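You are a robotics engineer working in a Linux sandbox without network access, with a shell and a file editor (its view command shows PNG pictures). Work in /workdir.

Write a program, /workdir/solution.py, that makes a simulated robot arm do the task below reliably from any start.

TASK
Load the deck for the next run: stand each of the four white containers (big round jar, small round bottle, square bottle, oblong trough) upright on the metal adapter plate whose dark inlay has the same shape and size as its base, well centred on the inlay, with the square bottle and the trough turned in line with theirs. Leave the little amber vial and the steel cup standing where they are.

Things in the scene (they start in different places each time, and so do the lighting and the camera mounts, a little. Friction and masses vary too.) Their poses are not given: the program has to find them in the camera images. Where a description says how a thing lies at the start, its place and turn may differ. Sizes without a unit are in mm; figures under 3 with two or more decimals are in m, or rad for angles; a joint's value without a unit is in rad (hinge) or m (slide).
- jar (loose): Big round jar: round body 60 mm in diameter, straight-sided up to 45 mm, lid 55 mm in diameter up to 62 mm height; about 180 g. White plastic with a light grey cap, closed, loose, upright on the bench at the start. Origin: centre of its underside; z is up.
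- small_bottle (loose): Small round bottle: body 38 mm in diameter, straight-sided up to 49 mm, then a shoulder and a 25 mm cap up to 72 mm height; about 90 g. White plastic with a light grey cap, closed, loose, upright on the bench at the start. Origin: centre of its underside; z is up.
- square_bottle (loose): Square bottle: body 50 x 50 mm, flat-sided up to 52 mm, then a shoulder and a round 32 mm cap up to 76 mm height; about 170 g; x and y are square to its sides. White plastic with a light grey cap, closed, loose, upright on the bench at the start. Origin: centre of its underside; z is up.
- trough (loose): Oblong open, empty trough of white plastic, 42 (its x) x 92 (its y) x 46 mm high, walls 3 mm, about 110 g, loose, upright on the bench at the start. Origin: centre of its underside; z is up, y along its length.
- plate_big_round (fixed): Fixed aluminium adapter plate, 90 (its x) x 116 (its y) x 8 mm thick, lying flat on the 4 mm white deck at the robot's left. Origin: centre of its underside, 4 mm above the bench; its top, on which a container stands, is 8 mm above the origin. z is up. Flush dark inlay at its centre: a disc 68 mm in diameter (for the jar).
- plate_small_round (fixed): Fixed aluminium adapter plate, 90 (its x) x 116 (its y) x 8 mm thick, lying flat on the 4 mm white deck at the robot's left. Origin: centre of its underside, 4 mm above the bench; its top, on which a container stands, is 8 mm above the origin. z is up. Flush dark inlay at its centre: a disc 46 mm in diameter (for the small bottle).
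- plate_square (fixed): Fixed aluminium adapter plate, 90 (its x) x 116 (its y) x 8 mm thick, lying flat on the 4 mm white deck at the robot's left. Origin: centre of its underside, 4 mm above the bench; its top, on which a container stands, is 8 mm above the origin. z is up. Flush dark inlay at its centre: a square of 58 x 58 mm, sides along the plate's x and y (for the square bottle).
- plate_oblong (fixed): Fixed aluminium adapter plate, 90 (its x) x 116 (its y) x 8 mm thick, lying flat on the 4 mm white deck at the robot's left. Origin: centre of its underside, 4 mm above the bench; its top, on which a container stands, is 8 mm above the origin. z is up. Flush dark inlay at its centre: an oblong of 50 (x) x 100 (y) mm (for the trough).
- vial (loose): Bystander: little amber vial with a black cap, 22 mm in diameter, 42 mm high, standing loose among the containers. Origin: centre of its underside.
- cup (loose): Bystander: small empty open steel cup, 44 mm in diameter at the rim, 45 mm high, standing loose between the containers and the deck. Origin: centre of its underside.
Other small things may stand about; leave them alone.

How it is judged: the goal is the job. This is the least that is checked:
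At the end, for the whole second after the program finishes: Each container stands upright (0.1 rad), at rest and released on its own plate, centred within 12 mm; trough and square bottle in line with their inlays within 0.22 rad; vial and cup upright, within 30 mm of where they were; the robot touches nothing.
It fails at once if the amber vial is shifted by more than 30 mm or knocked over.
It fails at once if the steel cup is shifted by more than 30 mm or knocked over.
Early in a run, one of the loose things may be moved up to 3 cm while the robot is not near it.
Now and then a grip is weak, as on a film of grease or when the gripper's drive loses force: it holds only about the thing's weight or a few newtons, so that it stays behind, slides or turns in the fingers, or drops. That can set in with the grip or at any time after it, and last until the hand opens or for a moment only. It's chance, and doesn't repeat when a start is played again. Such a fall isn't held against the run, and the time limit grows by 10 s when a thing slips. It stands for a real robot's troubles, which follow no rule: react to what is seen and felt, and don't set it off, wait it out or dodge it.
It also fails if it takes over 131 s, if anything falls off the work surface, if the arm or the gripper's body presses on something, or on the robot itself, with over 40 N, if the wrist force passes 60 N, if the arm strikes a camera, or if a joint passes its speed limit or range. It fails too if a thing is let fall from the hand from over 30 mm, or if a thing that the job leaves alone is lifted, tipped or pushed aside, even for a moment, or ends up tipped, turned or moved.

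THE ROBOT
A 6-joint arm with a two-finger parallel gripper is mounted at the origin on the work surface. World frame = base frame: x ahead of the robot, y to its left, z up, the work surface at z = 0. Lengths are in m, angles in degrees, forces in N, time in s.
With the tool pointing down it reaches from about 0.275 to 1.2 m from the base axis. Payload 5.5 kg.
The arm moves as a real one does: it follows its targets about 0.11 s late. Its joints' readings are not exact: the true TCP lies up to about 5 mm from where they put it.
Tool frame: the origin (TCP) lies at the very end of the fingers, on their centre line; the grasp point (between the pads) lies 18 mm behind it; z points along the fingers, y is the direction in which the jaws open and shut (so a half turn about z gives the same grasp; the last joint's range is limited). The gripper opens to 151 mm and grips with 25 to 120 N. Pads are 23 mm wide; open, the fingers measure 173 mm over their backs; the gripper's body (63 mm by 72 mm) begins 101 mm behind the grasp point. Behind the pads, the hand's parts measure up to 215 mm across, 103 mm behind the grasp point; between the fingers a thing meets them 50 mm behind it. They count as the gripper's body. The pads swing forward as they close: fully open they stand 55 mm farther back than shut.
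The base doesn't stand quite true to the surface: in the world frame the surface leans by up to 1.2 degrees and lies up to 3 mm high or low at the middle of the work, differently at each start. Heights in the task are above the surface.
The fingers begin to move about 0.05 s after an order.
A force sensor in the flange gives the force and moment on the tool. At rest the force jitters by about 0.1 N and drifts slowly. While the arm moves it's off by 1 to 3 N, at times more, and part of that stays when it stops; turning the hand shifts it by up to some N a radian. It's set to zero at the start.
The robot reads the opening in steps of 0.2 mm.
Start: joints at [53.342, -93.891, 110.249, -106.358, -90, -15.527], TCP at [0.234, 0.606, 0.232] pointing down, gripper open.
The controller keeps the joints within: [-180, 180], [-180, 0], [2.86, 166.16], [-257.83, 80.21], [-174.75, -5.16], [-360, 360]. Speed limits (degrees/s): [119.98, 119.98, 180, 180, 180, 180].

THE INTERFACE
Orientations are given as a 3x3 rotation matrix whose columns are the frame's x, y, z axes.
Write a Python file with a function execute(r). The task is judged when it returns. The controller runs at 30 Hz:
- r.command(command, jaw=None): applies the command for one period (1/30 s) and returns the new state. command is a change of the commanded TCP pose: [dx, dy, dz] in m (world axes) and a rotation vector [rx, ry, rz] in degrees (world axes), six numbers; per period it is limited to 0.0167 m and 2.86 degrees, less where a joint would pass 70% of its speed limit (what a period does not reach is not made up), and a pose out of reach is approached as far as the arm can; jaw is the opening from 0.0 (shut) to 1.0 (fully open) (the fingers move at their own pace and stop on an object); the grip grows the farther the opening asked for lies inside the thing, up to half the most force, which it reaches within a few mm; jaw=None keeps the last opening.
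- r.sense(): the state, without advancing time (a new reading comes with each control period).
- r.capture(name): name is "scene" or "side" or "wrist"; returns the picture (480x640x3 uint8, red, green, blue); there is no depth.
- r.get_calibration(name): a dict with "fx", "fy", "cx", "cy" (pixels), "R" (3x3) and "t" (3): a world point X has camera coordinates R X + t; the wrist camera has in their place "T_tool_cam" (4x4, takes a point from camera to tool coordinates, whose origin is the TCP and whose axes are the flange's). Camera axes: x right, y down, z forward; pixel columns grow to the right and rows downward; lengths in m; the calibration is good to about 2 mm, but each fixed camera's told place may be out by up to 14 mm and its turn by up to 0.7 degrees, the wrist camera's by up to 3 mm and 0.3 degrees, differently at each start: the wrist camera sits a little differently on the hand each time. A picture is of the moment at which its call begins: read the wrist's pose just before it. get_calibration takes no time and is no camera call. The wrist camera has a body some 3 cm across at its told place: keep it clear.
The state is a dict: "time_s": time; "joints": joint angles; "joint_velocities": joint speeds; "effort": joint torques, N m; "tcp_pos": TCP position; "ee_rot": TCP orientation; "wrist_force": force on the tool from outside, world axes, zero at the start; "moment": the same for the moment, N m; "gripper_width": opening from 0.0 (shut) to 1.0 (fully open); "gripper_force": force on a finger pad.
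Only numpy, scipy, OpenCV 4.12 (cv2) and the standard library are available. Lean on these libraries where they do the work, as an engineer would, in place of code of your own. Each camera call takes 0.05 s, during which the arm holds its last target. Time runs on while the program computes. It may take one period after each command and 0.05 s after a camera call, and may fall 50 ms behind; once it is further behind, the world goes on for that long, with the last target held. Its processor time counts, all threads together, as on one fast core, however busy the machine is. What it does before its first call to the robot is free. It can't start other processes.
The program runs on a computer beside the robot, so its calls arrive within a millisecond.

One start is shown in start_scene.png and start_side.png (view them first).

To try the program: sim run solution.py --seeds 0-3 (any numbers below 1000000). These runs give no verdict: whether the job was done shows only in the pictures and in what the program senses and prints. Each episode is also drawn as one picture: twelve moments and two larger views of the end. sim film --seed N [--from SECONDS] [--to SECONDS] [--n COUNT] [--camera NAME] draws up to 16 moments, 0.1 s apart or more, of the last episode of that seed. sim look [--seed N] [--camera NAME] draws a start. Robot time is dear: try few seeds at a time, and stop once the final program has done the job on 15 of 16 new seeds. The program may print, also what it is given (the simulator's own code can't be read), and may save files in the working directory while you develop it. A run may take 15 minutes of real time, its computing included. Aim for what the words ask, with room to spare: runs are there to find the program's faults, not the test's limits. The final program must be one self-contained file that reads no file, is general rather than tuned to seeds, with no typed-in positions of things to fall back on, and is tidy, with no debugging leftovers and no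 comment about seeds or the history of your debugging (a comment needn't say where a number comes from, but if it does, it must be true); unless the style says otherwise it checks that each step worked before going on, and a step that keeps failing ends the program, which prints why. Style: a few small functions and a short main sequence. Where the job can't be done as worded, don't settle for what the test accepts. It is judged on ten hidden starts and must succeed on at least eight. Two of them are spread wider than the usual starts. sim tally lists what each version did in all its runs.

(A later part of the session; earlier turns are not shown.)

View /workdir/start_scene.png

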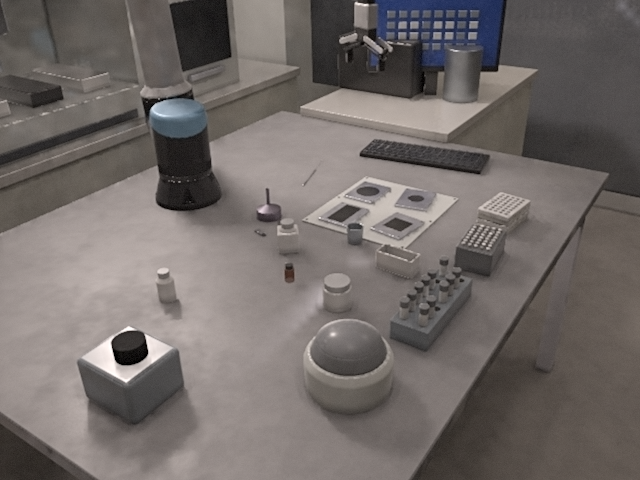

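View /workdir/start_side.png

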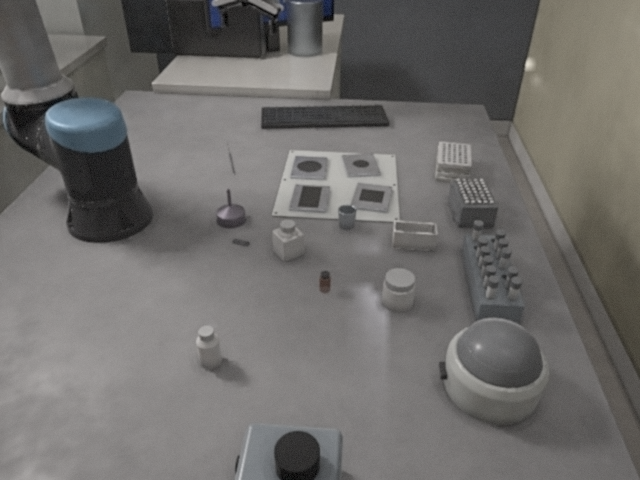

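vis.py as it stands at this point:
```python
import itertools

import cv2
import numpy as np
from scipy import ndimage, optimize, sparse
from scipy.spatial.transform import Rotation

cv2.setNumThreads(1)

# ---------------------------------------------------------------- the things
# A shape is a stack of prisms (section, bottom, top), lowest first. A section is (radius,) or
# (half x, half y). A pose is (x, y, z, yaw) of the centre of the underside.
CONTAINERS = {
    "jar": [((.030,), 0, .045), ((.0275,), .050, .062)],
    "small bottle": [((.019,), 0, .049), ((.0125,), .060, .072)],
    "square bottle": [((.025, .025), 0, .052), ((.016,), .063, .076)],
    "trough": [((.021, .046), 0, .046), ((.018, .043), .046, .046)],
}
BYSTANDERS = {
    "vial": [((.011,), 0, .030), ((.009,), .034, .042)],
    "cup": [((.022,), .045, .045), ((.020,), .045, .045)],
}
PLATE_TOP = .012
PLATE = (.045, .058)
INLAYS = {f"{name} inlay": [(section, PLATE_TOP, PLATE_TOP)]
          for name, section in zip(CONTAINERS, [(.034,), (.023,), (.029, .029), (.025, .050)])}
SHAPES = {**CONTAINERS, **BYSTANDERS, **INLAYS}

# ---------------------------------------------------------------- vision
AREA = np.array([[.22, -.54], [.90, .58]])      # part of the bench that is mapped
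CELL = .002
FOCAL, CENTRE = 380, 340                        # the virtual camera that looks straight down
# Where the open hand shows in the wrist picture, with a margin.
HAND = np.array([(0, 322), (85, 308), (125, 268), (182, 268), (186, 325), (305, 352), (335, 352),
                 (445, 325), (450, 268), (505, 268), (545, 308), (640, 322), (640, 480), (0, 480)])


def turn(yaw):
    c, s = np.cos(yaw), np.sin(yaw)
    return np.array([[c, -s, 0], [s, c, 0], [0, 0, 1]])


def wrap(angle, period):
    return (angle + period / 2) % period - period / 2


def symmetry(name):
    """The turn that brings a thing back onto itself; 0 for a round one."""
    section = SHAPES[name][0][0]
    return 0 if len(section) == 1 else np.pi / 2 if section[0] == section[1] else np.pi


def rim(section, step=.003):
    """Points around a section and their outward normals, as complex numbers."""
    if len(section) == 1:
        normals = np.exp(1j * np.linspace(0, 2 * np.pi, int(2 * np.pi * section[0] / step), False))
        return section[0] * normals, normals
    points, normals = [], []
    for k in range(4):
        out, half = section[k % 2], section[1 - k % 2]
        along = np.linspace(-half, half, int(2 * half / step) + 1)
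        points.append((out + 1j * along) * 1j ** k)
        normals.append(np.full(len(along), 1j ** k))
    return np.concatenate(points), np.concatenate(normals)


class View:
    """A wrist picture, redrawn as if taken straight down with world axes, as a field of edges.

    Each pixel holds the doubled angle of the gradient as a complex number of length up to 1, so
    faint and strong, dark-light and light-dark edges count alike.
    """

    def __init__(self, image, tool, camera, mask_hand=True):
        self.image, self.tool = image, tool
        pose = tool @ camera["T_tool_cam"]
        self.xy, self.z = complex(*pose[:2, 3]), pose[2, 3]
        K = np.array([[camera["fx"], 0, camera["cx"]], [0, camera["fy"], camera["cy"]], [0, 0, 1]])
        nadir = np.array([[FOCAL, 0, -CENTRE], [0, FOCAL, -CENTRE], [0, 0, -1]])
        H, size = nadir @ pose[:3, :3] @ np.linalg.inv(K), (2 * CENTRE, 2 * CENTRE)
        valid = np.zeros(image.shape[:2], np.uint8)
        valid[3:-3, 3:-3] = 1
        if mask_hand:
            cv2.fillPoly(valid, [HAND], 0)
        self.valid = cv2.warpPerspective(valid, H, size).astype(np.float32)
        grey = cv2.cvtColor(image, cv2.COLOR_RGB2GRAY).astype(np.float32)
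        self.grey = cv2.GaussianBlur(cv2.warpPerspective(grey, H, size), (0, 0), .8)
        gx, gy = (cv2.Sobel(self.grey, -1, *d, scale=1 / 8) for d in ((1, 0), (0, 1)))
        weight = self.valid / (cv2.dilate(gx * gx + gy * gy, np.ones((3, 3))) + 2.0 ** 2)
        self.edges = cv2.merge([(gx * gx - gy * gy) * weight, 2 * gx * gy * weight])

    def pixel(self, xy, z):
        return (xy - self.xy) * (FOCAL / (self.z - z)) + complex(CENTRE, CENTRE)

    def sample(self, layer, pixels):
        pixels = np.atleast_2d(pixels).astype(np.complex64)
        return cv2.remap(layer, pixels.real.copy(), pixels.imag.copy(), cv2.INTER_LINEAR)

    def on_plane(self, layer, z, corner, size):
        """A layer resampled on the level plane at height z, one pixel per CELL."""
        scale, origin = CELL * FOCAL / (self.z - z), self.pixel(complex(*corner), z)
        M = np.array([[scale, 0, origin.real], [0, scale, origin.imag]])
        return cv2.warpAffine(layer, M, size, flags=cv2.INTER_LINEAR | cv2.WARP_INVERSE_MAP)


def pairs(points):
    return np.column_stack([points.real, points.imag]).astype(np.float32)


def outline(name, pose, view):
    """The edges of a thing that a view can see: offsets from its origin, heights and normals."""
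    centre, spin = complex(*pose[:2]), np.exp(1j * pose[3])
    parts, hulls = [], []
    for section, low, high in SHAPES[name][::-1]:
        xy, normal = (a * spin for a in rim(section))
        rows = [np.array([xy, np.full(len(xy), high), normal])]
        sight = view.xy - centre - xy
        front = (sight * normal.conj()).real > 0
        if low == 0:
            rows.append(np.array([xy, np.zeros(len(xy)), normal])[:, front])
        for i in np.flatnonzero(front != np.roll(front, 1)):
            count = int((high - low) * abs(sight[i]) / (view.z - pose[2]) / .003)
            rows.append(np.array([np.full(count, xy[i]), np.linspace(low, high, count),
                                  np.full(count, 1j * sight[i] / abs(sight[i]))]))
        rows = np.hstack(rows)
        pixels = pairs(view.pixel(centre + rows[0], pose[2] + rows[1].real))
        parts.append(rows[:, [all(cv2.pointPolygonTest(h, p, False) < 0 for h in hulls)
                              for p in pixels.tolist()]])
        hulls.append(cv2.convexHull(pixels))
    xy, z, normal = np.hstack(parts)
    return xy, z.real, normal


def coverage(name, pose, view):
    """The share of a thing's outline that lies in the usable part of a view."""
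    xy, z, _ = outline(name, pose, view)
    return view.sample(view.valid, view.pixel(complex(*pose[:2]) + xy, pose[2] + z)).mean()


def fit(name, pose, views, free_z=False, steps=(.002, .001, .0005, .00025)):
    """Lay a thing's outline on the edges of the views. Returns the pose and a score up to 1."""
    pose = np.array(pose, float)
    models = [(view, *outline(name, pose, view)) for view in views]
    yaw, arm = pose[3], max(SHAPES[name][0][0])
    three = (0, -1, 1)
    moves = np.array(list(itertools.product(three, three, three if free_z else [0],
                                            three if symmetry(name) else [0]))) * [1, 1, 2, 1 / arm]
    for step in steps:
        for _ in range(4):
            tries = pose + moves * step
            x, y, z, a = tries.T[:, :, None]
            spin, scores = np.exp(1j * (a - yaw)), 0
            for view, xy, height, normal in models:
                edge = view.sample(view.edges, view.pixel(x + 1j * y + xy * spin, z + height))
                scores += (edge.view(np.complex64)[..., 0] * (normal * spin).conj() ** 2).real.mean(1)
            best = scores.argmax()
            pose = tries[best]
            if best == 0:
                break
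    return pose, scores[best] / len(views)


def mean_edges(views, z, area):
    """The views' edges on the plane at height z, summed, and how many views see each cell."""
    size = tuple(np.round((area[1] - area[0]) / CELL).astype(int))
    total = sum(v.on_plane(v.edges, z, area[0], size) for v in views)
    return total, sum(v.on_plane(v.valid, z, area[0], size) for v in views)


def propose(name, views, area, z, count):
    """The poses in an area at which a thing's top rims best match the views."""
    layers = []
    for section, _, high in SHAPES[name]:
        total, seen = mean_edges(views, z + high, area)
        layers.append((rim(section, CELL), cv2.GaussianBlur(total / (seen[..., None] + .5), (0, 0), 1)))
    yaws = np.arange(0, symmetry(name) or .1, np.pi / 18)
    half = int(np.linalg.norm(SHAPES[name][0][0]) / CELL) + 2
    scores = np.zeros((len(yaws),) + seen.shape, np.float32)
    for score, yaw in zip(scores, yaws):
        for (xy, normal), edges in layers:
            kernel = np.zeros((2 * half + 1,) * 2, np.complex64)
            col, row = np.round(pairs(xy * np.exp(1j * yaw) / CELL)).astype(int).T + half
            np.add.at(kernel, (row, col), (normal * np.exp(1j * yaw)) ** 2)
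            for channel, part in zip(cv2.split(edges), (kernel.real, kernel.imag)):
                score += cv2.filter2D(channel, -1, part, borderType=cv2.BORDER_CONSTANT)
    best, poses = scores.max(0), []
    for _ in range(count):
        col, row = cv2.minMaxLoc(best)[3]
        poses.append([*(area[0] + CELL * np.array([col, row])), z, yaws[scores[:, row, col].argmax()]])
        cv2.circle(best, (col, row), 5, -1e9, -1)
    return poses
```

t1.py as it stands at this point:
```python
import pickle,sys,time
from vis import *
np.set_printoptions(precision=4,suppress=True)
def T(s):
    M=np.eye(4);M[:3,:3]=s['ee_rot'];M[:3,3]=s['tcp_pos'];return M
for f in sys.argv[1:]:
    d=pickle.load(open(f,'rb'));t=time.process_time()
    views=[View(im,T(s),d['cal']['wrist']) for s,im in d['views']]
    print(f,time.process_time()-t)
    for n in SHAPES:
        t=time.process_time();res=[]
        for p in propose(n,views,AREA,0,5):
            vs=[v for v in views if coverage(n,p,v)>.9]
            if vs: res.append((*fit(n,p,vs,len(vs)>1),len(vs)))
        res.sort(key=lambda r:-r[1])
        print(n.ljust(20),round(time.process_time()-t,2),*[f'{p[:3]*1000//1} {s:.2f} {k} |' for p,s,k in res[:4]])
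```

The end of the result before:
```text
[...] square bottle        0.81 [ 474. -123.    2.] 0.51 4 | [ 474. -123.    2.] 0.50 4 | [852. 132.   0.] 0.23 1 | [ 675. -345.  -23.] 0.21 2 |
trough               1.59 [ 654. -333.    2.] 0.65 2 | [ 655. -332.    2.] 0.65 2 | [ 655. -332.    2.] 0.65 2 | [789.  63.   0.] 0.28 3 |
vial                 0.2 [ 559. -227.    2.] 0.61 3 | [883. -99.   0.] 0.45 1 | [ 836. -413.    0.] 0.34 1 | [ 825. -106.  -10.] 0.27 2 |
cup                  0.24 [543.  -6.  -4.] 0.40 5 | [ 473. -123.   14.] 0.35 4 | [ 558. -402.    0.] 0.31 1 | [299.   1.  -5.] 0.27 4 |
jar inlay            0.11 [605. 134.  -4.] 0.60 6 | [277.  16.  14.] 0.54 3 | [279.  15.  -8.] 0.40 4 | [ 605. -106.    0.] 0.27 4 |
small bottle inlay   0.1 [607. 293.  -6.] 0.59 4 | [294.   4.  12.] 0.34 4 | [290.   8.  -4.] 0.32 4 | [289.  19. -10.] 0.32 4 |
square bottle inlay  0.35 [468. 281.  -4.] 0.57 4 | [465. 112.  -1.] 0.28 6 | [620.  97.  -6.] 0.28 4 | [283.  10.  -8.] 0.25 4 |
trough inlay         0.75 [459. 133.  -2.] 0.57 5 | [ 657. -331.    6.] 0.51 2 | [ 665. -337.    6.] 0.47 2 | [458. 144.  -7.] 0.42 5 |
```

```bash
cd /workdir; python3 - <<'E'
s=open('vis.py').read()
s=s.replace("from scipy import ndimage","from scipy import fft, ndimage")
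a=s.index("PLATE_TOP = ");b=s.index("# ---------------------------------------------------------------- vision")
s=s[:a]+'''PLATE_TOP = .012
PLATES = {f"{name} plate": [((.045, .058), PLATE_TOP, PLATE_TOP), (inlay, PLATE_TOP, PLATE_TOP)]
          for name, inlay in zip(CONTAINERS, [(.034,), (.023,), (.029, .029), (.025, .050)])}
SHAPES = {**PLATES, **CONTAINERS, **BYSTANDERS}

'''+s[b:]
s=s[:s.index("def mean_edges")]+'''def propose(name, views, area, z, count):
    """The poses in an area at which a thing's top rims best match the views."""
    size = tuple(fft.next_fast_len(int(n)) for n in (area[1] - area[0]) / CELL)
    layers = []
    for section, _, high in SHAPES[name]:
        total = sum(v.on_plane(v.edges, z + high, area[0], size) for v in views)
        seen = sum(v.on_plane(v.valid, z + high, area[0], size) for v in views)
        edges = cv2.GaussianBlur(total / (seen[..., None] + .5), (0, 0), 1)
        layers.append((*rim(section, CELL), fft.fft2(edges.view(np.complex64)[..., 0])))
    yaws, scores = np.arange(0, symmetry(name) or .1, np.pi / 24), []
    for spin in np.exp(1j * yaws):
        spectrum = 0
        for xy, normal, edges in layers:
            kernel = np.zeros_like(edges)
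            col, row = np.round(pairs(xy * spin / CELL)).astype(int).T
            kernel[row, col] = (normal * spin) ** 2
            spectrum += edges * fft.fft2(kernel).conj()
        scores.append(fft.ifft2(spectrum).real)
    scores = np.array(scores)
    best, poses = scores.max(0), []
    for _ in range(count):
        col, row = cv2.minMaxLoc(best)[3]
        poses.append([*(area[0] + CELL * np.array([col, row])), z, yaws[scores[:, row, col].argmax()]])
        cv2.circle(best, (col, row), 8, -1e9, -1)
    return poses
'''
open('vis.py','w').write(s)
E
sed -i 's/^    print(f,time/    views=views[2:] if "b" in f else views\n    print(f,time/' t1.py; python3 t1.py data/*.pkl
cat > t2.py <<'E'
import pickle,sys,time
from vis import *
def T(s):
    M=np.eye(4);M[:3,:3]=s['ee_rot'];M[:3,3]=s['tcp_pos'];return M
out=[]
for f in sys.argv[1:]:
    d=pickle.load(open(f,'rb'))
    views=[View(im,T(s),d['cal']['wrist']) for s,im in d['views']][2:];t=time.process_time()
    size=tuple(((AREA[1]-AREA[0])/CELL).astype(int))
    H=np.zeros(size[::-1]); zs=np.arange(-.012,.14,.004);vol=[]
    for z in zs:
        total = sum(v.on_plane(v.edges, z , AREA[0], size) for v in views)
        seen = sum(v.on_plane(v.valid, z, AREA[0], size) for v in views)
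        vol.append(cv2.blur(cv2.magnitude(*cv2.split(total))/(seen+.7),(3,3)))
    vol=np.array(vol)
    m=vol.max(0);h=zs[vol.argmax(0)]
    print(time.process_time()-t)
    im=cv2.applyColorMap(np.uint8(np.clip(h/.12,0,1)*255),cv2.COLORMAP_JET)*(m>.38)[...,None]
    out.append(im)
cv2.imwrite('m.png',cv2.resize(np.hstack(out),None,fx=1.8,fy=1.8,interpolation=0))
E
python3 t2.py data/b*.pkl
```

View /workdir/m.png

```text
data/a0.pkl 0.2564428030000001
jar plate            0.6 [452. 296.  -3.] 0.67 4 | [441. 123.  -4.] 0.43 3 | [606. 274.  -1.] 0.41 4 | [604. 122.   3.] 0.32 6 |
small bottle plate   0.61 [600. 126.  -2.] 0.57 6 | [442. 123.  -3.] 0.48 3 | [452. 297.  -4.] 0.43 4 | [606. 274.  -1.] 0.41 4 |
square bottle plate  0.43 [606. 273.   0.] 0.61 4 | [452. 297.  -4.] 0.42 4 | [446. 124.  -3.] 0.41 3 | [622. 271.   0.] 0.40 4 |
trough plate         0.61 [442. 123.  -3.] 0.69 3 | [422. 122.  -2.] 0.44 3 | [462. 124.  -3.] 0.38 5 | [610. 273.   0.] 0.35 4 |
jar                  0.19 [ 634. -137.    0.] 0.65 4 | [ 634. -137.   -2.] 0.63 4 | [ 373. -201.  -12.] 0.32 2 | [ 561. -103.   -1.] 0.17 5 |
small bottle         0.18 [ 667. -240.    0.] 0.64 4 | [563. -17.  -4.] 0.38 6 | [562. -97.  -6.] 0.22 5 | [ 373. -206.    8.] 0.22 2 |
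square bottle        0.37 [ 375. -206.   -8.] 0.59 2 | [558. -99.  -2.] 0.29 5 | [ 548. -140.   -7.] 0.24 4 | [ 631. -190.    8.] 0.20 4 |
trough               0.53 [ 549. -119.   -1.] 0.58 5 | [ 552. -107.    2.] 0.35 5 | [417. 130.   4.] 0.22 3 | [416. 333.  10.] 0.21 2 |
vial                 0.15 [ 561. -221.   -1.] 0.59 4 | [303.  14.   0.] 0.24 1 | [290.  34.  -5.] 0.23 2 | [571. -15.  -1.] 0.19 6 |
cup                  0.15 [564. -18.  -4.] 0.41 6 | [ 368. -209.    4.] 0.38 2 | [305.  22.   0.] 0.36 1 | [ 665. -241.    7.] 0.32 4 |
data/a1.pkl 0.1914242960000001
jar plate            0.58 [606. 120.   1.] 0.65 6 | [575. 302.  -1.] 0.50 4 | [461. 292.   1.] 0.47 4 | [474. 121.   1.] 0.46 6 |
small bottle plate   0.53 [461. 292.   2.] 0.73 4 | [575. 302.   0.] 0.53 4 | [474. 121.   1.] 0.52 6 | [606. 120.   0.] 0.44 6 |
square bottle plate  0.66 [575. 302.   0.] 0.71 4 | [591. 304.   0.] 0.44 4 | [559. 299.   1.] 0.43 4 | [606. 119.   0.] 0.42 6 |
trough plate         0.57 [474. 121.   2.] 0.69 6 | [474. 114.  -1.] 0.55 6 | [472. 134.  -1.] 0.42 6 | [454. 118.   2.] 0.41 4 |
jar                  0.2 [ 374. -198.    0.] 0.52 2 | [ 690. -156.   -6.] 0.28 4 | [ 688. -170.   -7.] 0.26 4 | [650. 331. -10.] 0.19 4 |
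small bottle         0.13 [ 510. -279.    4.] 0.48 4 | [523.  10.  -1.] 0.34 6 | [ 692. -163.    2.] 0.27 4 | [ 376. -206.   10.] 0.16 2 |
square bottle        0.31 [ 689. -163.    1.] 0.53 4 | [ 379. -198.   13.] 0.23 2 | [649. 329. -16.] 0.19 4 | [490. 107.  -6.] 0.18 6 |
trough               0.54 [458. -68.   4.] 0.54 5 | [653. 283.   6.] 0.35 4 | [473. -64.   4.] 0.31 5 | [414. 306.   4.] 0.27 2 |
vial                 0.16 [ 557. -223.    4.] 0.58 4 | [ 596. -227.    3.] 0.18 4 | [ 518. -269.  -10.] 0.17 4 | [523.   6.  -7.] 0.15 6 |
cup                  0.17 [463. 292. -28.] 0.46 5 | [522.   9.  -2.] 0.44 6 | [ 685. -163.    3.] 0.29 4 | [ 509. -281.    8.] 0.28 4 |
data/b2.pkl 0.20867613099999893
jar plate            0.38 [445. 121.   1.] 0.70 2 | [440. 304.   0.] 0.55 1 | [608. 145.  -3.] 0.48 3 | [572. 307.   0.] 0.48 2 |
small bottle plate   0.43 [440. 304.   0.] 0.80 1 | [572. 307.   0.] 0.56 2 | [445. 121.   1.] 0.52 2 | [608. 145.  -3.] 0.49 3 |
square bottle plate  0.36 [608. 145.  -3.] 0.64 3 | [445. 121.   1.] 0.50 2 | [625. 147.  -1.] 0.41 2 | [593. 143.  -3.] 0.38 3 |
trough plate         0.38 [573. 308.  -1.] 0.64 2 | [572. 300.  -1.] 0.50 2 | [440. 304.   0.] 0.49 1 | [445. 121.   1.] 0.41 2 |
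jar                  0.14 [ 398. -268.    1.] 0.59 2 | [ 516. -137.   -2.] 0.28 4 | [ 506. -140.   -2.] 0.27 4 | [300.  16. -24.] 0.16 3 |
small bottle         0.11 [ 614. -143.    0.] 0.45 4 | [501.   5.  -5.] 0.38 4 | [449. 294.   0.] 0.28 1 | [ 512. -140.    5.] 0.27 4 |
square bottle        0.23 [ 511. -136.    0.] 0.50 4 | [803. 268.   0.] 0.28 1 | [837. 264.   0.] 0.24 1 | [ 795. -398.    0.] 0.21 1 |
trough               0.46 [ 606. -401.    0.] 0.56 1 | [ 596. -395.    0.] 0.50 1 | [791.  70.  -7.] 0.19 3 | [789.  85.  -5.] 0.17 3 |
vial                 0.11 [ 520. -237.    0.] 0.62 3 | [ 807. -405.    0.] 0.38 1 | [862. -79.  -4.] 0.22 3 | [ 836. -329.    0.] 0.18 1 |
cup                  0.14 [500.   5.  -6.] 0.49 4 | [ 511. -136.   11.] 0.34 4 | [ 806. -401.    0.] 0.32 1 | [294.  12. -11.] 0.30 4 |
data/b3.pkl 0.14595960399999974
jar plate            0.51 [602. 308.   6.] 0.73 2 | [439. 115.   2.] 0.58 2 | [444. 289.   0.] 0.48 1 | [588. 150.   4.] 0.36 3 |
small bottle plate   0.42 [588. 150.   4.] 0.61 3 | [439. 115.   2.] 0.59 2 | [444. 289.   0.] 0.55 1 | [602. 308.   6.] 0.51 2 |
square bottle plate  0.41 [439. 115.   2.] 0.76 2 | [602. 308.   6.] 0.48 2 | [444. 289.   0.] 0.47 1 | [424. 115.   2.] 0.46 2 |
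trough plate         0.36 [444. 289.   0.] 0.74 1 | [439. 115.   1.] 0.45 2 | [464. 283.   5.] 0.42 2 | [440.  94.   0.] 0.35 2 |
jar                  0.17 [ 589. -361.   -1.] 0.62 2 | [ 515. -354.  -16.] 0.30 2 | [ 611. -414.    0.] 0.26 1 | [600. 300.  -9.] 0.23 2 |
small bottle         0.17 [ 679. -215.   -1.] 0.52 3 | [550.  -1.  -2.] 0.37 4 | [ 512. -353.    4.] 0.29 2 | [ 783. -407.    0.] 0.24 1 |
square bottle        0.24 [ 509. -353.   -1.] 0.58 2 | [448. 250.   0.] 0.35 1 | [809. 268.   0.] 0.34 1 | [ 611. -409.    0.] 0.27 1 |
trough               0.45 [ 443. -197.    1.] 0.62 3 | [ 458. -190.    2.] 0.37 3 | [ 462. -232.    2.] 0.31 3 | [650. 144.  -6.] 0.22 2 |
vial                 0.11 [ 509. -235.   -1.] 0.52 3 | [ 798. -407.    0.] 0.37 1 | [ 862. -201.    2.] 0.22 2 | [864. -80.   3.] 0.22 3 |
cup                  0.15 [550.  -2.   1.] 0.41 4 | [ 509. -353.    4.] 0.37 2 | [ 681. -214.    3.] 0.34 3 | [301.  -3.  -2.] 0.21 4 |
data/b4.pkl 0.1888368939999978
jar plate            0.5 [605. 134.  -5.] 0.62 4 | [469. 282.   0.] 0.44 1 | [608. 294. -10.] 0.42 2 | [459. 134.  -3.] 0.42 2 |
small bottle plate   0.35 [607. 292.  -7.] 0.60 2 | [459. 134.  -3.] 0.48 2 | [469. 282.   0.] 0.45 1 | [605. 135.  -7.] 0.43 3 |
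square bottle plate  0.38 [468. 281.   0.] 0.64 1 | [606. 135.  -6.] 0.41 4 | [470. 253.  -5.] 0.40 2 | [459. 134.  -4.] 0.39 2 |
trough plate         0.43 [458. 133.  -3.] 0.69 2 | [439. 132.  -4.] 0.43 2 | [607. 294. -11.] 0.41 2 | [479. 134.  -2.] 0.34 3 |
jar                  0.2 [ 603. -107.   -1.] 0.52 4 | [ 476. -117.   -7.] 0.27 4 | [ 469. -127.   -4.] 0.26 4 | [532.  -7. -20.] 0.19 4 |
small bottle         0.13 [ 553. -404.    0.] 0.45 1 | [542.  -4.  -6.] 0.35 4 | [ 472. -125.    4.] 0.27 4 | [ 526. -426.    0.] 0.22 1 |
square bottle        0.28 [ 474. -123.    2.] 0.50 4 | [802. 268.   0.] 0.32 1 | [834. 264.   0.] 0.23 1 | [ 607. -104.   -3.] 0.18 4 |
trough               0.45 [ 655. -332.    2.] 0.65 2 | [ 649. -332.  -28.] 0.39 2 | [ 627. -358.  -23.] 0.32 2 | [789.  62.   0.] 0.27 3 |
vial                 0.14 [ 559. -227.    2.] 0.61 3 | [883. -99.   0.] 0.45 1 | [ 836. -413.    0.] 0.34 1 | [ 825. -106.  -10.] 0.27 2 |
cup                  0.16 [542.  -6.  -3.] 0.40 4 | [ 473. -123.   14.] 0.35 4 | [607. 276. -10.] 0.34 2 | [ 558. -402.    0.] 0.31 1 |
1.391136
1.23514172
1.2937701539999997
```

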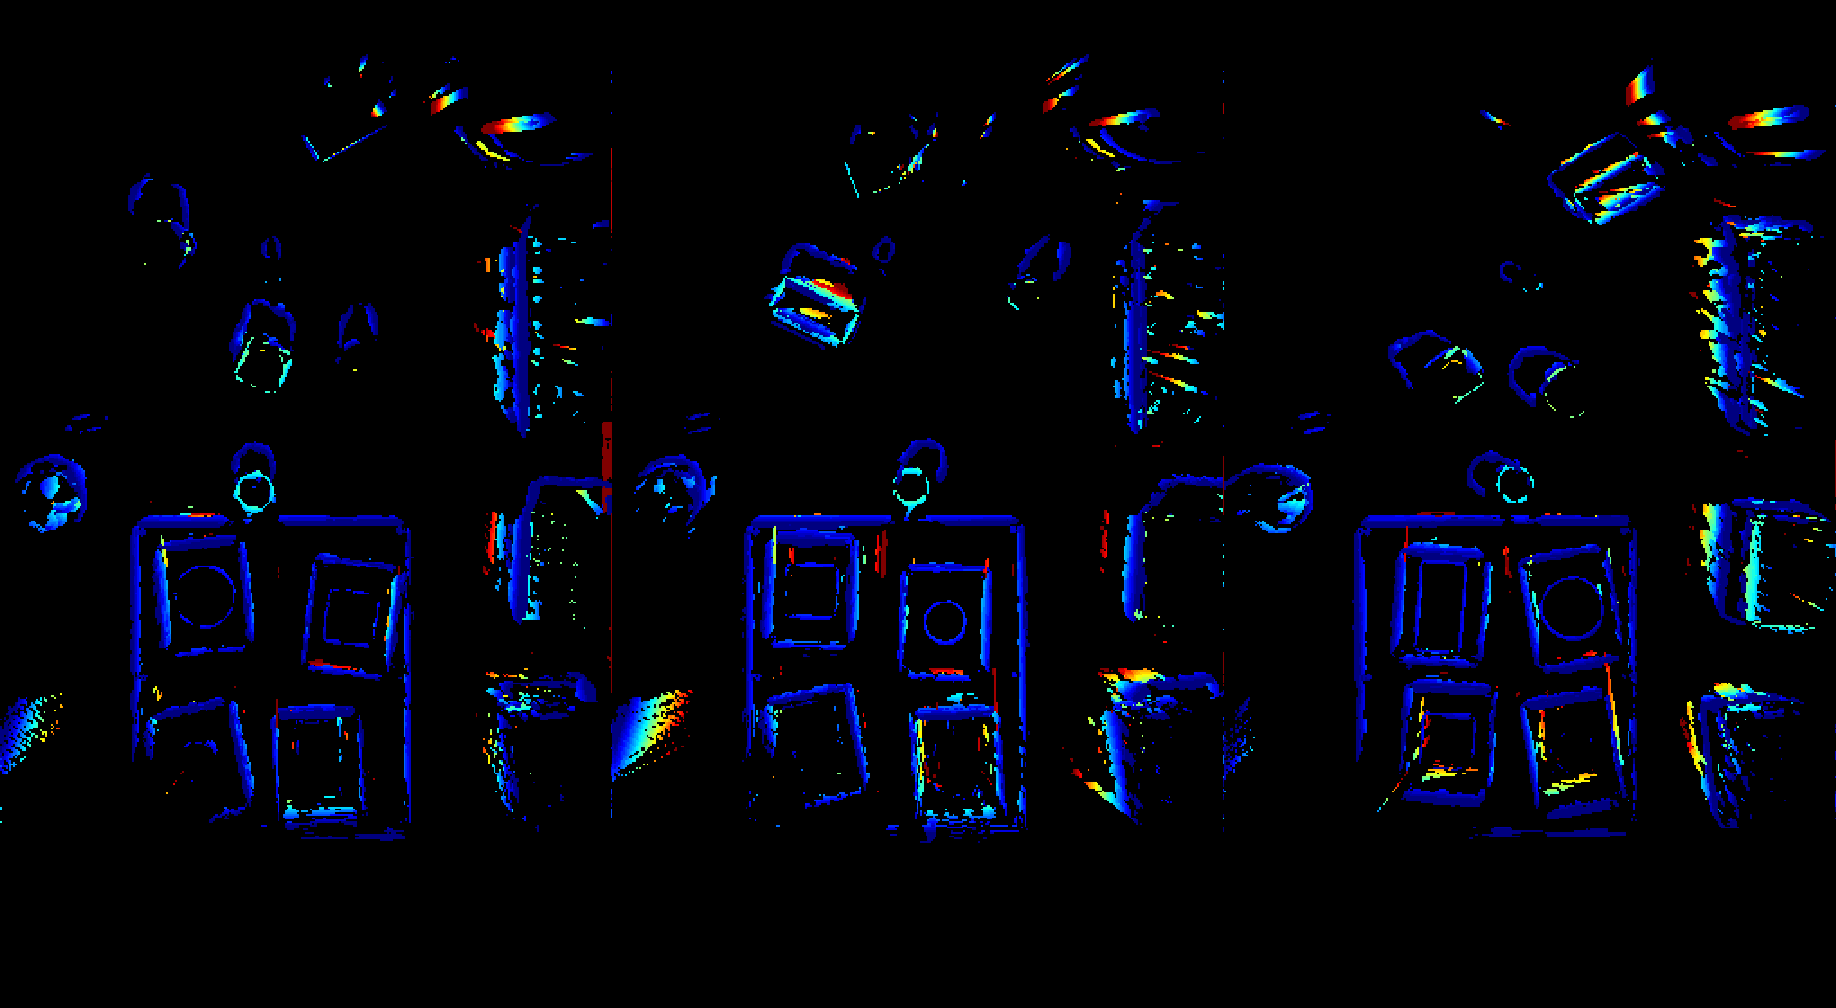

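```bash
cd /workdir; cat > t3.py <<'E'
import pickle,sys,time
from vis import *
def T(s):
    M=np.eye(4);M[:3,:3]=s['ee_rot'];M[:3,3]=s['tcp_pos'];return M
def cloud(a,b):
    base=b.xy-a.xy
    M=cv2.getRotationMatrix2D((CENTRE,CENTRE),np.degrees(np.angle(base)),1)
    L,R,ok=(cv2.warpAffine(i,M,a.grey.shape) for i in (a.grey,b.grey,a.valid))
    okr=cv2.warpAffine(b.valid,M,a.grey.shape)
    d0=int(FOCAL*abs(base)/(a.z+.02)); nd=16*int(np.ceil((FOCAL*abs(base)/(a.z-.15)-d0)/16))
    sg=cv2.StereoSGBM_create(d0,nd,5,200,1600,1,0,15,60,1)
    D=sg.compute(np.uint8(L),np.uint8(R))/16.
    gx=np.abs(cv2.Sobel(L,-1,1,0,scale=1/8))
    v,u=np.nonzero((D>=d0)&(ok>.99)&(gx>2.5))
    d=D[v,u]; k=okr[v,np.clip(u-d,0,None).astype(int)]>.99
    u,v,d=u[k],v[k],d[k]
    return a.xy+((u-CENTRE)+1j*(v-CENTRE))*base/d, a.z-FOCAL*abs(base)/d
out=[]
for f in sys.argv[1:]:
    d=pickle.load(open(f,'rb'))
    views=[View(im,T(s),d['cal']['wrist']) for s,im in d['views']];t=time.process_time()
    views=views[3:] if 'b' in f else views
    size=tuple(((AREA[1]-AREA[0])/CELL).astype(int))
    H=np.full(size[::-1],-1.);N=np.zeros(size[::-1])
    for a,b in zip(views,views[1:]):
        xy,z=cloud(a,b)
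        c,r=((pairs(xy)-AREA[0])/CELL).astype(int).T
        k=(c>=0)&(r>=0)&(c<size[0])&(r<size[1])
        np.maximum.at(H,(r[k],c[k]),z[k])
    print(time.process_time()-t)
    im=cv2.applyColorMap(np.uint8(np.clip(H/.12,0,1)*255),cv2.COLORMAP_JET)*(H>-1)[...,None]
    out.append(im)
cv2.imwrite('m.png',cv2.resize(np.hstack(out),None,fx=1.4,fy=1.4,interpolation=0))
E
python3 t3.py data/a*.pkl data/b[24].pkl
```

View /workdir/m.png

```text
0.677827781
0.6397031549999999
0.6091942290000003
0.6876829579999999
```

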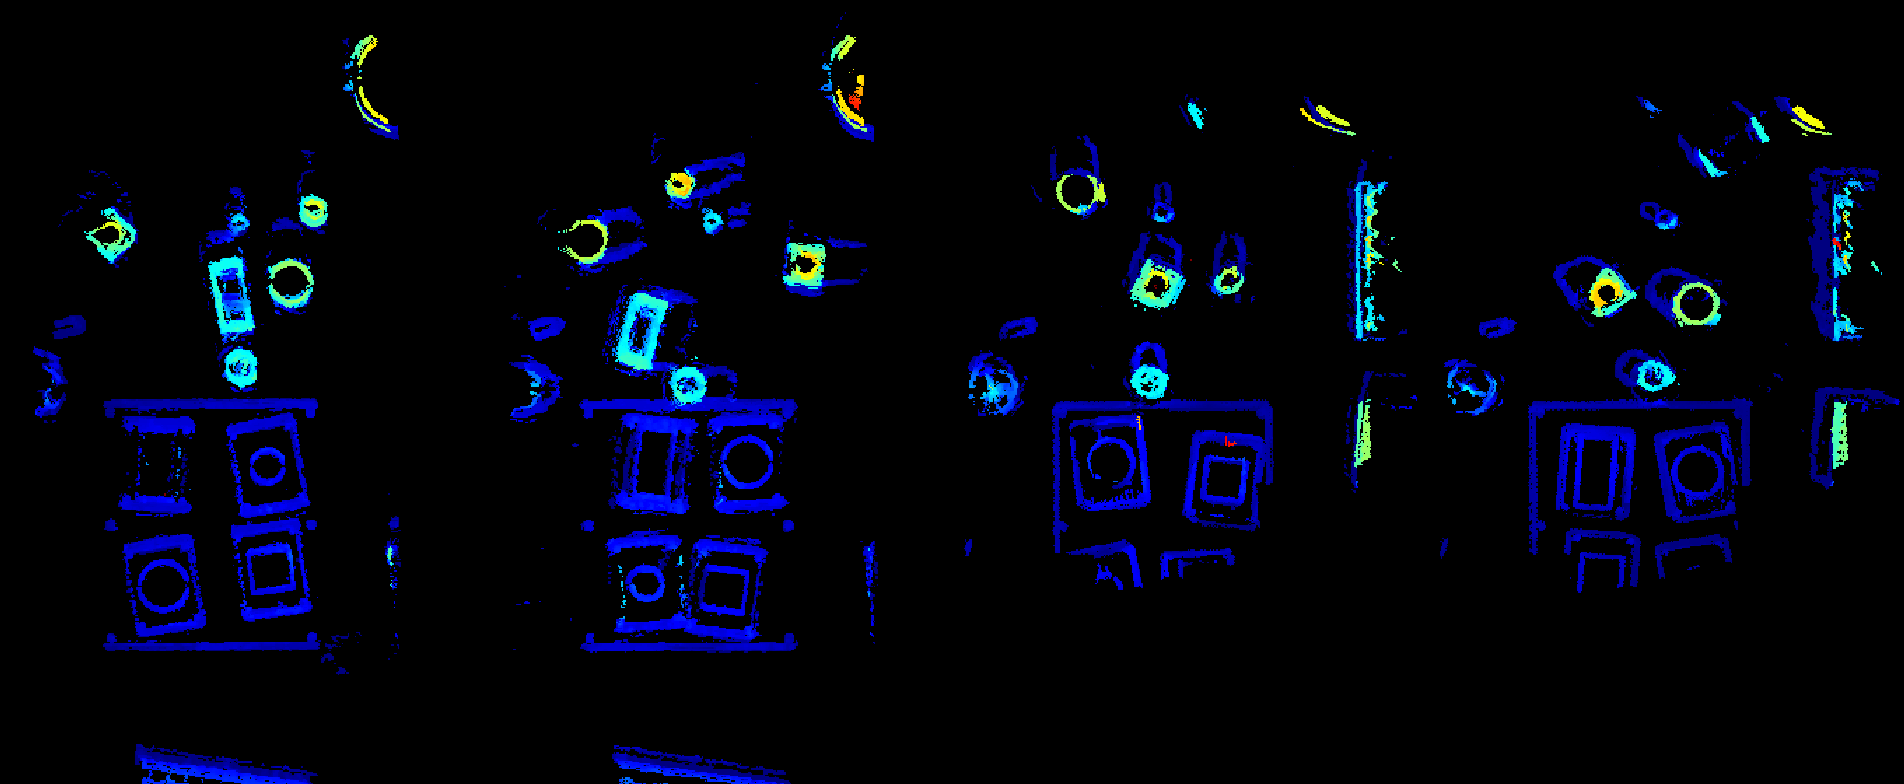

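```bash
cd /workdir; cat > t4.py <<'E'
import pickle,sys,time
from vis import *
np.set_printoptions(precision=2,suppress=True,linewidth=200)
def T(s):
    M=np.eye(4);M[:3,:3]=s['ee_rot'];M[:3,3]=s['tcp_pos'];return M
D=[pickle.load(open(f'data/{f}.pkl','rb')) for f in 'a0 a1 b2 b3 b4'.split()]
V=[[View(im,T(s),d['cal']['wrist']) for s,im in d['views']][(2 if i>1 else 0):] for i,d in enumerate(D)]
def test(n,P,models):
  for m in models:
    SHAPES[n]=m;o=[]
    for views,p in zip(V,P):
        p=[p[0]/1e3,p[1]/1e3,0,0];vs=[v for v in views if coverage(n,p,v)>.9]
        q,s=fit(n,p,vs,True);o+=[(s,q[2]*1000)]
    print(m,*np.array(o).T)
P=[(564,-18),(522,9),(501,5),(551,-1),(542,-5)]
test('cup',P,[[((r,),.045,.045)] for r in (.018,.019,.020,.021,.022,.023,.024)]+[[((a,),0,.0),((r,),.045,.045),((.0195,),.045,.045)] for a in (.014,.016,.018,.02) for r in (.022,.023)]+[[((.023,),.045,.045),((.0195,),.045,.045)]])
P=[(561,-221),(557,-223),(520,-237),(509,-235),(559,-227)]
test('vial',P,[[((.011,),0,h),((r,),.034,.042)] for h in (.026,.03,.033) for r in (.008,.009,.01)])
for d,vv in zip(D[2:],V[2:]):
    cam=d['cal']['wrist'];views=[View(im,T(s),cam) for s,im in d['views']]
    obs=[];C=[]
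    for j,n in enumerate(PLATES):
        p=propose(n,vv,AREA,0,1)[0];p=fit(n,p,[v for v in vv if coverage(n,p,v)>.8])[0];C.append(p[:3]+[0,0,.012])
        for i,v in enumerate(views):
            if coverage(n,p,v)>.9:
                q,s=max((fit(n,q,[v]) for q in propose(n,[v],p[:2]+np.array([[-.09],[.09]]),0,2)),key=lambda r:r[1])
                ray=np.linalg.inv(v.tool@cam['T_tool_cam'])@np.r_[q[:2],q[2]+.012,1]
                obs.append((i,j,ray[:2]/ray[2],s,np.degrees(q[3])))
    def mount(x):
        M=cam['T_tool_cam'].copy();M[:3,3]+=x[:3];M[:3,:3]=Rotation.from_rotvec(x[3:6]).as_matrix()@M[:3,:3];return M
    def res(x):
        o=[]
        for i,j,uv,s,_ in obs:
            r=np.linalg.inv(views[i].tool@mount(x))@np.r_[x[6+3*j:9+3*j],1];o+=list((r[:2]/r[2]-uv)/.001)
        return np.r_[o,x[:3]/.002,x[3:6]/.003]
    r=optimize.least_squares(res,np.r_[np.zeros(6),np.ravel(C)],loss='soft_l1',x_scale=.001)
    print('mount',r.x[:3]*1000,np.degrees(r.x[3:6]));print(r.x[6:].reshape(4,3)*1000)
    print([(o[0],o[1],round(float(o[3]),2),round(float(o[4]),1)) for o in obs]);print(r.fun)
E
python3 t4.py
```

```text
[((0.018,), 0.045, 0.045)] [0.74 0.67 0.71 0.67 0.69] [-0.5  2.5 -1.5  2.5 -1.5]
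[((0.019,), 0.045, 0.045)] [0.59 0.59 0.61 0.69 0.64] [-0.5  2.5 -1.5  2.  -3. ]
[((0.02,), 0.045, 0.045)] [0.58 0.55 0.6  0.57 0.58] [-1.   0.5 -1.   3.  -4. ]
[((0.021,), 0.045, 0.045)] [0.48 0.49 0.57 0.47 0.47] [-4.5 -1.5 -9.5  1.  -2. ]
[((0.022,), 0.045, 0.045)] [0.5  0.48 0.61 0.41 0.36] [-0.5  1.5 -1.5 -6.5 -3. ]
[((0.023,), 0.045, 0.045)] [0.39 0.4  0.48 0.35 0.32] [-1.5  1.5 -3.5 -7.5 -3. ]
[((0.024,), 0.045, 0.045)] [0.32 0.31 0.32 0.26 0.3 ] [ -0.5  -9.   -8.   -8.5 -11.5]
[((0.014,), 0, 0.0), ((0.022,), 0.045, 0.045), ((0.0195,), 0.045, 0.045)] [0.4  0.4  0.45 0.39 0.4 ] [-2.  -3.5 -0.5 -4.5 -7.5]
[((0.014,), 0, 0.0), ((0.023,), 0.045, 0.045), ((0.0195,), 0.045, 0.045)] [0.38 0.38 0.4  0.36 0.38] [-4.   0.5 -3.   1.  -7. ]
[((0.016,), 0, 0.0), ((0.022,), 0.045, 0.045), ((0.0195,), 0.045, 0.045)] [0.42 0.42 0.44 0.44 0.4 ] [-4.5  0.  -7.5 -1.  -4. ]
[((0.016,), 0, 0.0), ((0.023,), 0.045, 0.045), ((0.0195,), 0.045, 0.045)] [0.39 0.39 0.41 0.41 0.35] [-6.  -1.  -4.5 -0.5 -8. ]
[((0.018,), 0, 0.0), ((0.022,), 0.045, 0.045), ((0.0195,), 0.045, 0.045)] [0.47 0.46 0.47 0.44 0.37] [-0.5  1.5 -1.5  0.5 -5.5]
[((0.018,), 0, 0.0), ((0.023,), 0.045, 0.045), ((0.0195,), 0.045, 0.045)] [0.43 0.43 0.43 0.42 0.34] [-1.5  2.  -3.5  1.  -8. ]
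[((0.02,), 0, 0.0), ((0.022,), 0.045, 0.045), ((0.0195,), 0.045, 0.045)] [0.42 0.43 0.45 0.4  0.38] [-2.5  2.5 -1.   0.  -4.5]
[((0.02,), 0, 0.0), ((0.023,), 0.045, 0.045), ((0.0195,), 0.045, 0.045)] [0.4  0.41 0.41 0.37 0.35] [ 0.   2.5 -3.5  1.  -6. ]
[((0.023,), 0.045, 0.045), ((0.0195,), 0.045, 0.045)] [0.4  0.43 0.46 0.41 0.38] [-2.5  1.5 -3.5  0.5 -3.5]
[((0.011,), 0, 0.026), ((0.008,), 0.034, 0.042)] [0.55 0.53 0.6  0.51 0.61] [2. 5. 3. 4. 5.]
[((0.011,), 0, 0.026), ((0.009,), 0.034, 0.042)] [0.56 0.55 0.59 0.49 0.6 ] [-0.5  4.   1.   2.5  3.5]
[((0.011,), 0, 0.026), ((0.01,), 0.034, 0.042)] [0.52 0.52 0.6  0.48 0.59] [-1.   4.  -1.5 -1.5  1.5]
[((0.011,), 0, 0.03), ((0.008,), 0.034, 0.042)] [0.57 0.56 0.61 0.52 0.6 ] [0.5 5.  1.  2.5 3.5]
[((0.011,), 0, 0.03), ((0.009,), 0.034, 0.042)] [0.59 0.58 0.62 0.52 0.61] [-1.   4.   0.  -0.5  2. ]
[((0.011,), 0, 0.03), ((0.01,), 0.034, 0.042)] [0.55 0.54 0.63 0.52 0.62] [-0.5  4.  -2.  -2.5  0. ]
[((0.011,), 0, 0.033), ((0.008,), 0.034, 0.042)] [0.58 0.58 0.58 0.5  0.59] [1.5 5.5 0.5 1.  3. ]
[((0.011,), 0, 0.033), ((0.009,), 0.034, 0.042)] [0.59 0.6  0.62 0.52 0.6 ] [ 0.   4.  -1.5 -1.5  1. ]
[((0.011,), 0, 0.033), ((0.01,), 0.034, 0.042)] [0.55 0.56 0.63 0.52 0.62] [-1.   3.5 -3.  -2.5 -1. ]
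mount [ 0.55 -1.24 -0.  ] [ 0.18 -0.06  0.12]
[[448.29 121.9   11.17]
 [443.14 304.88  12.37]
 [612.51 145.19   9.9 ]
 [576.09 308.52  10.75]]
[(0, 0, 0.64, 174.5), (1, 0, 0.66, 174.5), (3, 0, 0.76, 174.0), (4, 0, 0.65, 174.2), (0, 1, 0.56, 168.1), (1, 1, 0.64, 168.0), (2, 1, 0.8, 168.2), (0, 2, 0.53, 6.8), (1, 2, 0.6, 6.8), (2, 2, 0.63, 7.0), (3, 2, 0.74, 6.8), (4, 2, 0.68, 6.8), (0, 3, 0.57, 177.7), (1, 3, 0.75, 177.4), (2, 3, 0.75, 177.7), (3, 3, 0.59, 177.4)]
[ 0.04 -0.02  0.33 -0.51 -0.14 -0.04  0.92  0.4  -1.35  0.19  0.63 -1.31 -0.15  0.85 -0.34 -0.01  0.35 -0.3   2.49  0.2  -1.29 -0.75 -0.32  1.17 -1.32 -0.2   0.91 -0.43  0.14  0.01 -0.88  0.93  0.28
 -0.62 -0.    1.05 -0.33  0.7 ]
mount [-0.42  0.32 -0.  ] [ 0.13 -0.09  0.01]
[[603.36 309.87  19.53]
 [589.79 151.31  16.88]
 [440.72 116.84  14.25]
 [446.2  288.99  17.19]]
[(0, 0, 0.5, 176.5), (1, 0, 0.77, 176.7), (2, 0, 0.68, 176.7), (3, 0, 0.75, 176.7), (0, 1, 0.55, 4.0), (1, 1, 0.58, 2.1), (2, 1, 0.57, 2.8), (3, 1, 0.8, 2.3), (4, 1, 0.58, 2.3), (3, 2, 0.77, 2.1), (4, 2, 0.79, 2.1), (0, 3, 0.62, 168.8), (1, 3, 0.73, 169.0), (2, 3, 0.74, 169.0)]
[-0.91 -0.57  1.59  0.32 -0.47  0.21 -1.02  0.36  0.05 -1.33  1.63  0.21  0.71 -0.11 -1.53 -0.48  0.05  1.89 -0.3  -0.67  0.32  0.74 -0.22 -0.06  0.35 -0.18 -0.06  0.25 -0.21  0.16 -0.    0.74 -0.52
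  0.08]
mount [ 0.72  0.12 -0.  ] [ 0.17 -0.14  0.23]
[[607.58 134.53   9.39]
 [609.02 294.45   6.76]
 [470.47 282.28  11.2 ]
 [461.67 134.07  11.8 ]]
[(0, 0, 0.7, 170.8), (1, 0, 0.63, 170.5), (2, 0, 0.61, 170.5), (3, 0, 0.65, 170.0), (4, 0, 0.63, 170.5), (5, 0, 0.59, 168.8), (0, 1, 0.65, 171.5), (1, 1, 0.53, 171.0), (2, 1, 0.62, 171.0), (3, 1, 0.57, 172.5), (0, 2, 0.65, 3.8), (1, 2, 0.56, 3.3), (2, 2, 0.64, 3.5), (0, 3, 0.6, 4.3), (1, 3, 0.71, 3.8), (3, 3, 0.68, 4.0), (4, 3, 0.67, 4.0)]
[ 0.02  0.14 -0.23  0.81 -0.03  0.35  0.38 -1.98 -0.29  0.39 -2.19  0.01  0.92 -3.34  3.08  0.69  0.81 -0.81 -0.88  1.16  0.18  0.14 -1.09  0.57 -0.28 -0.68 -0.23  0.1  -0.09 -0.64  0.05 -1.14  0.24
  1.62  0.36  0.06 -0.    0.97 -0.81  1.32]
```

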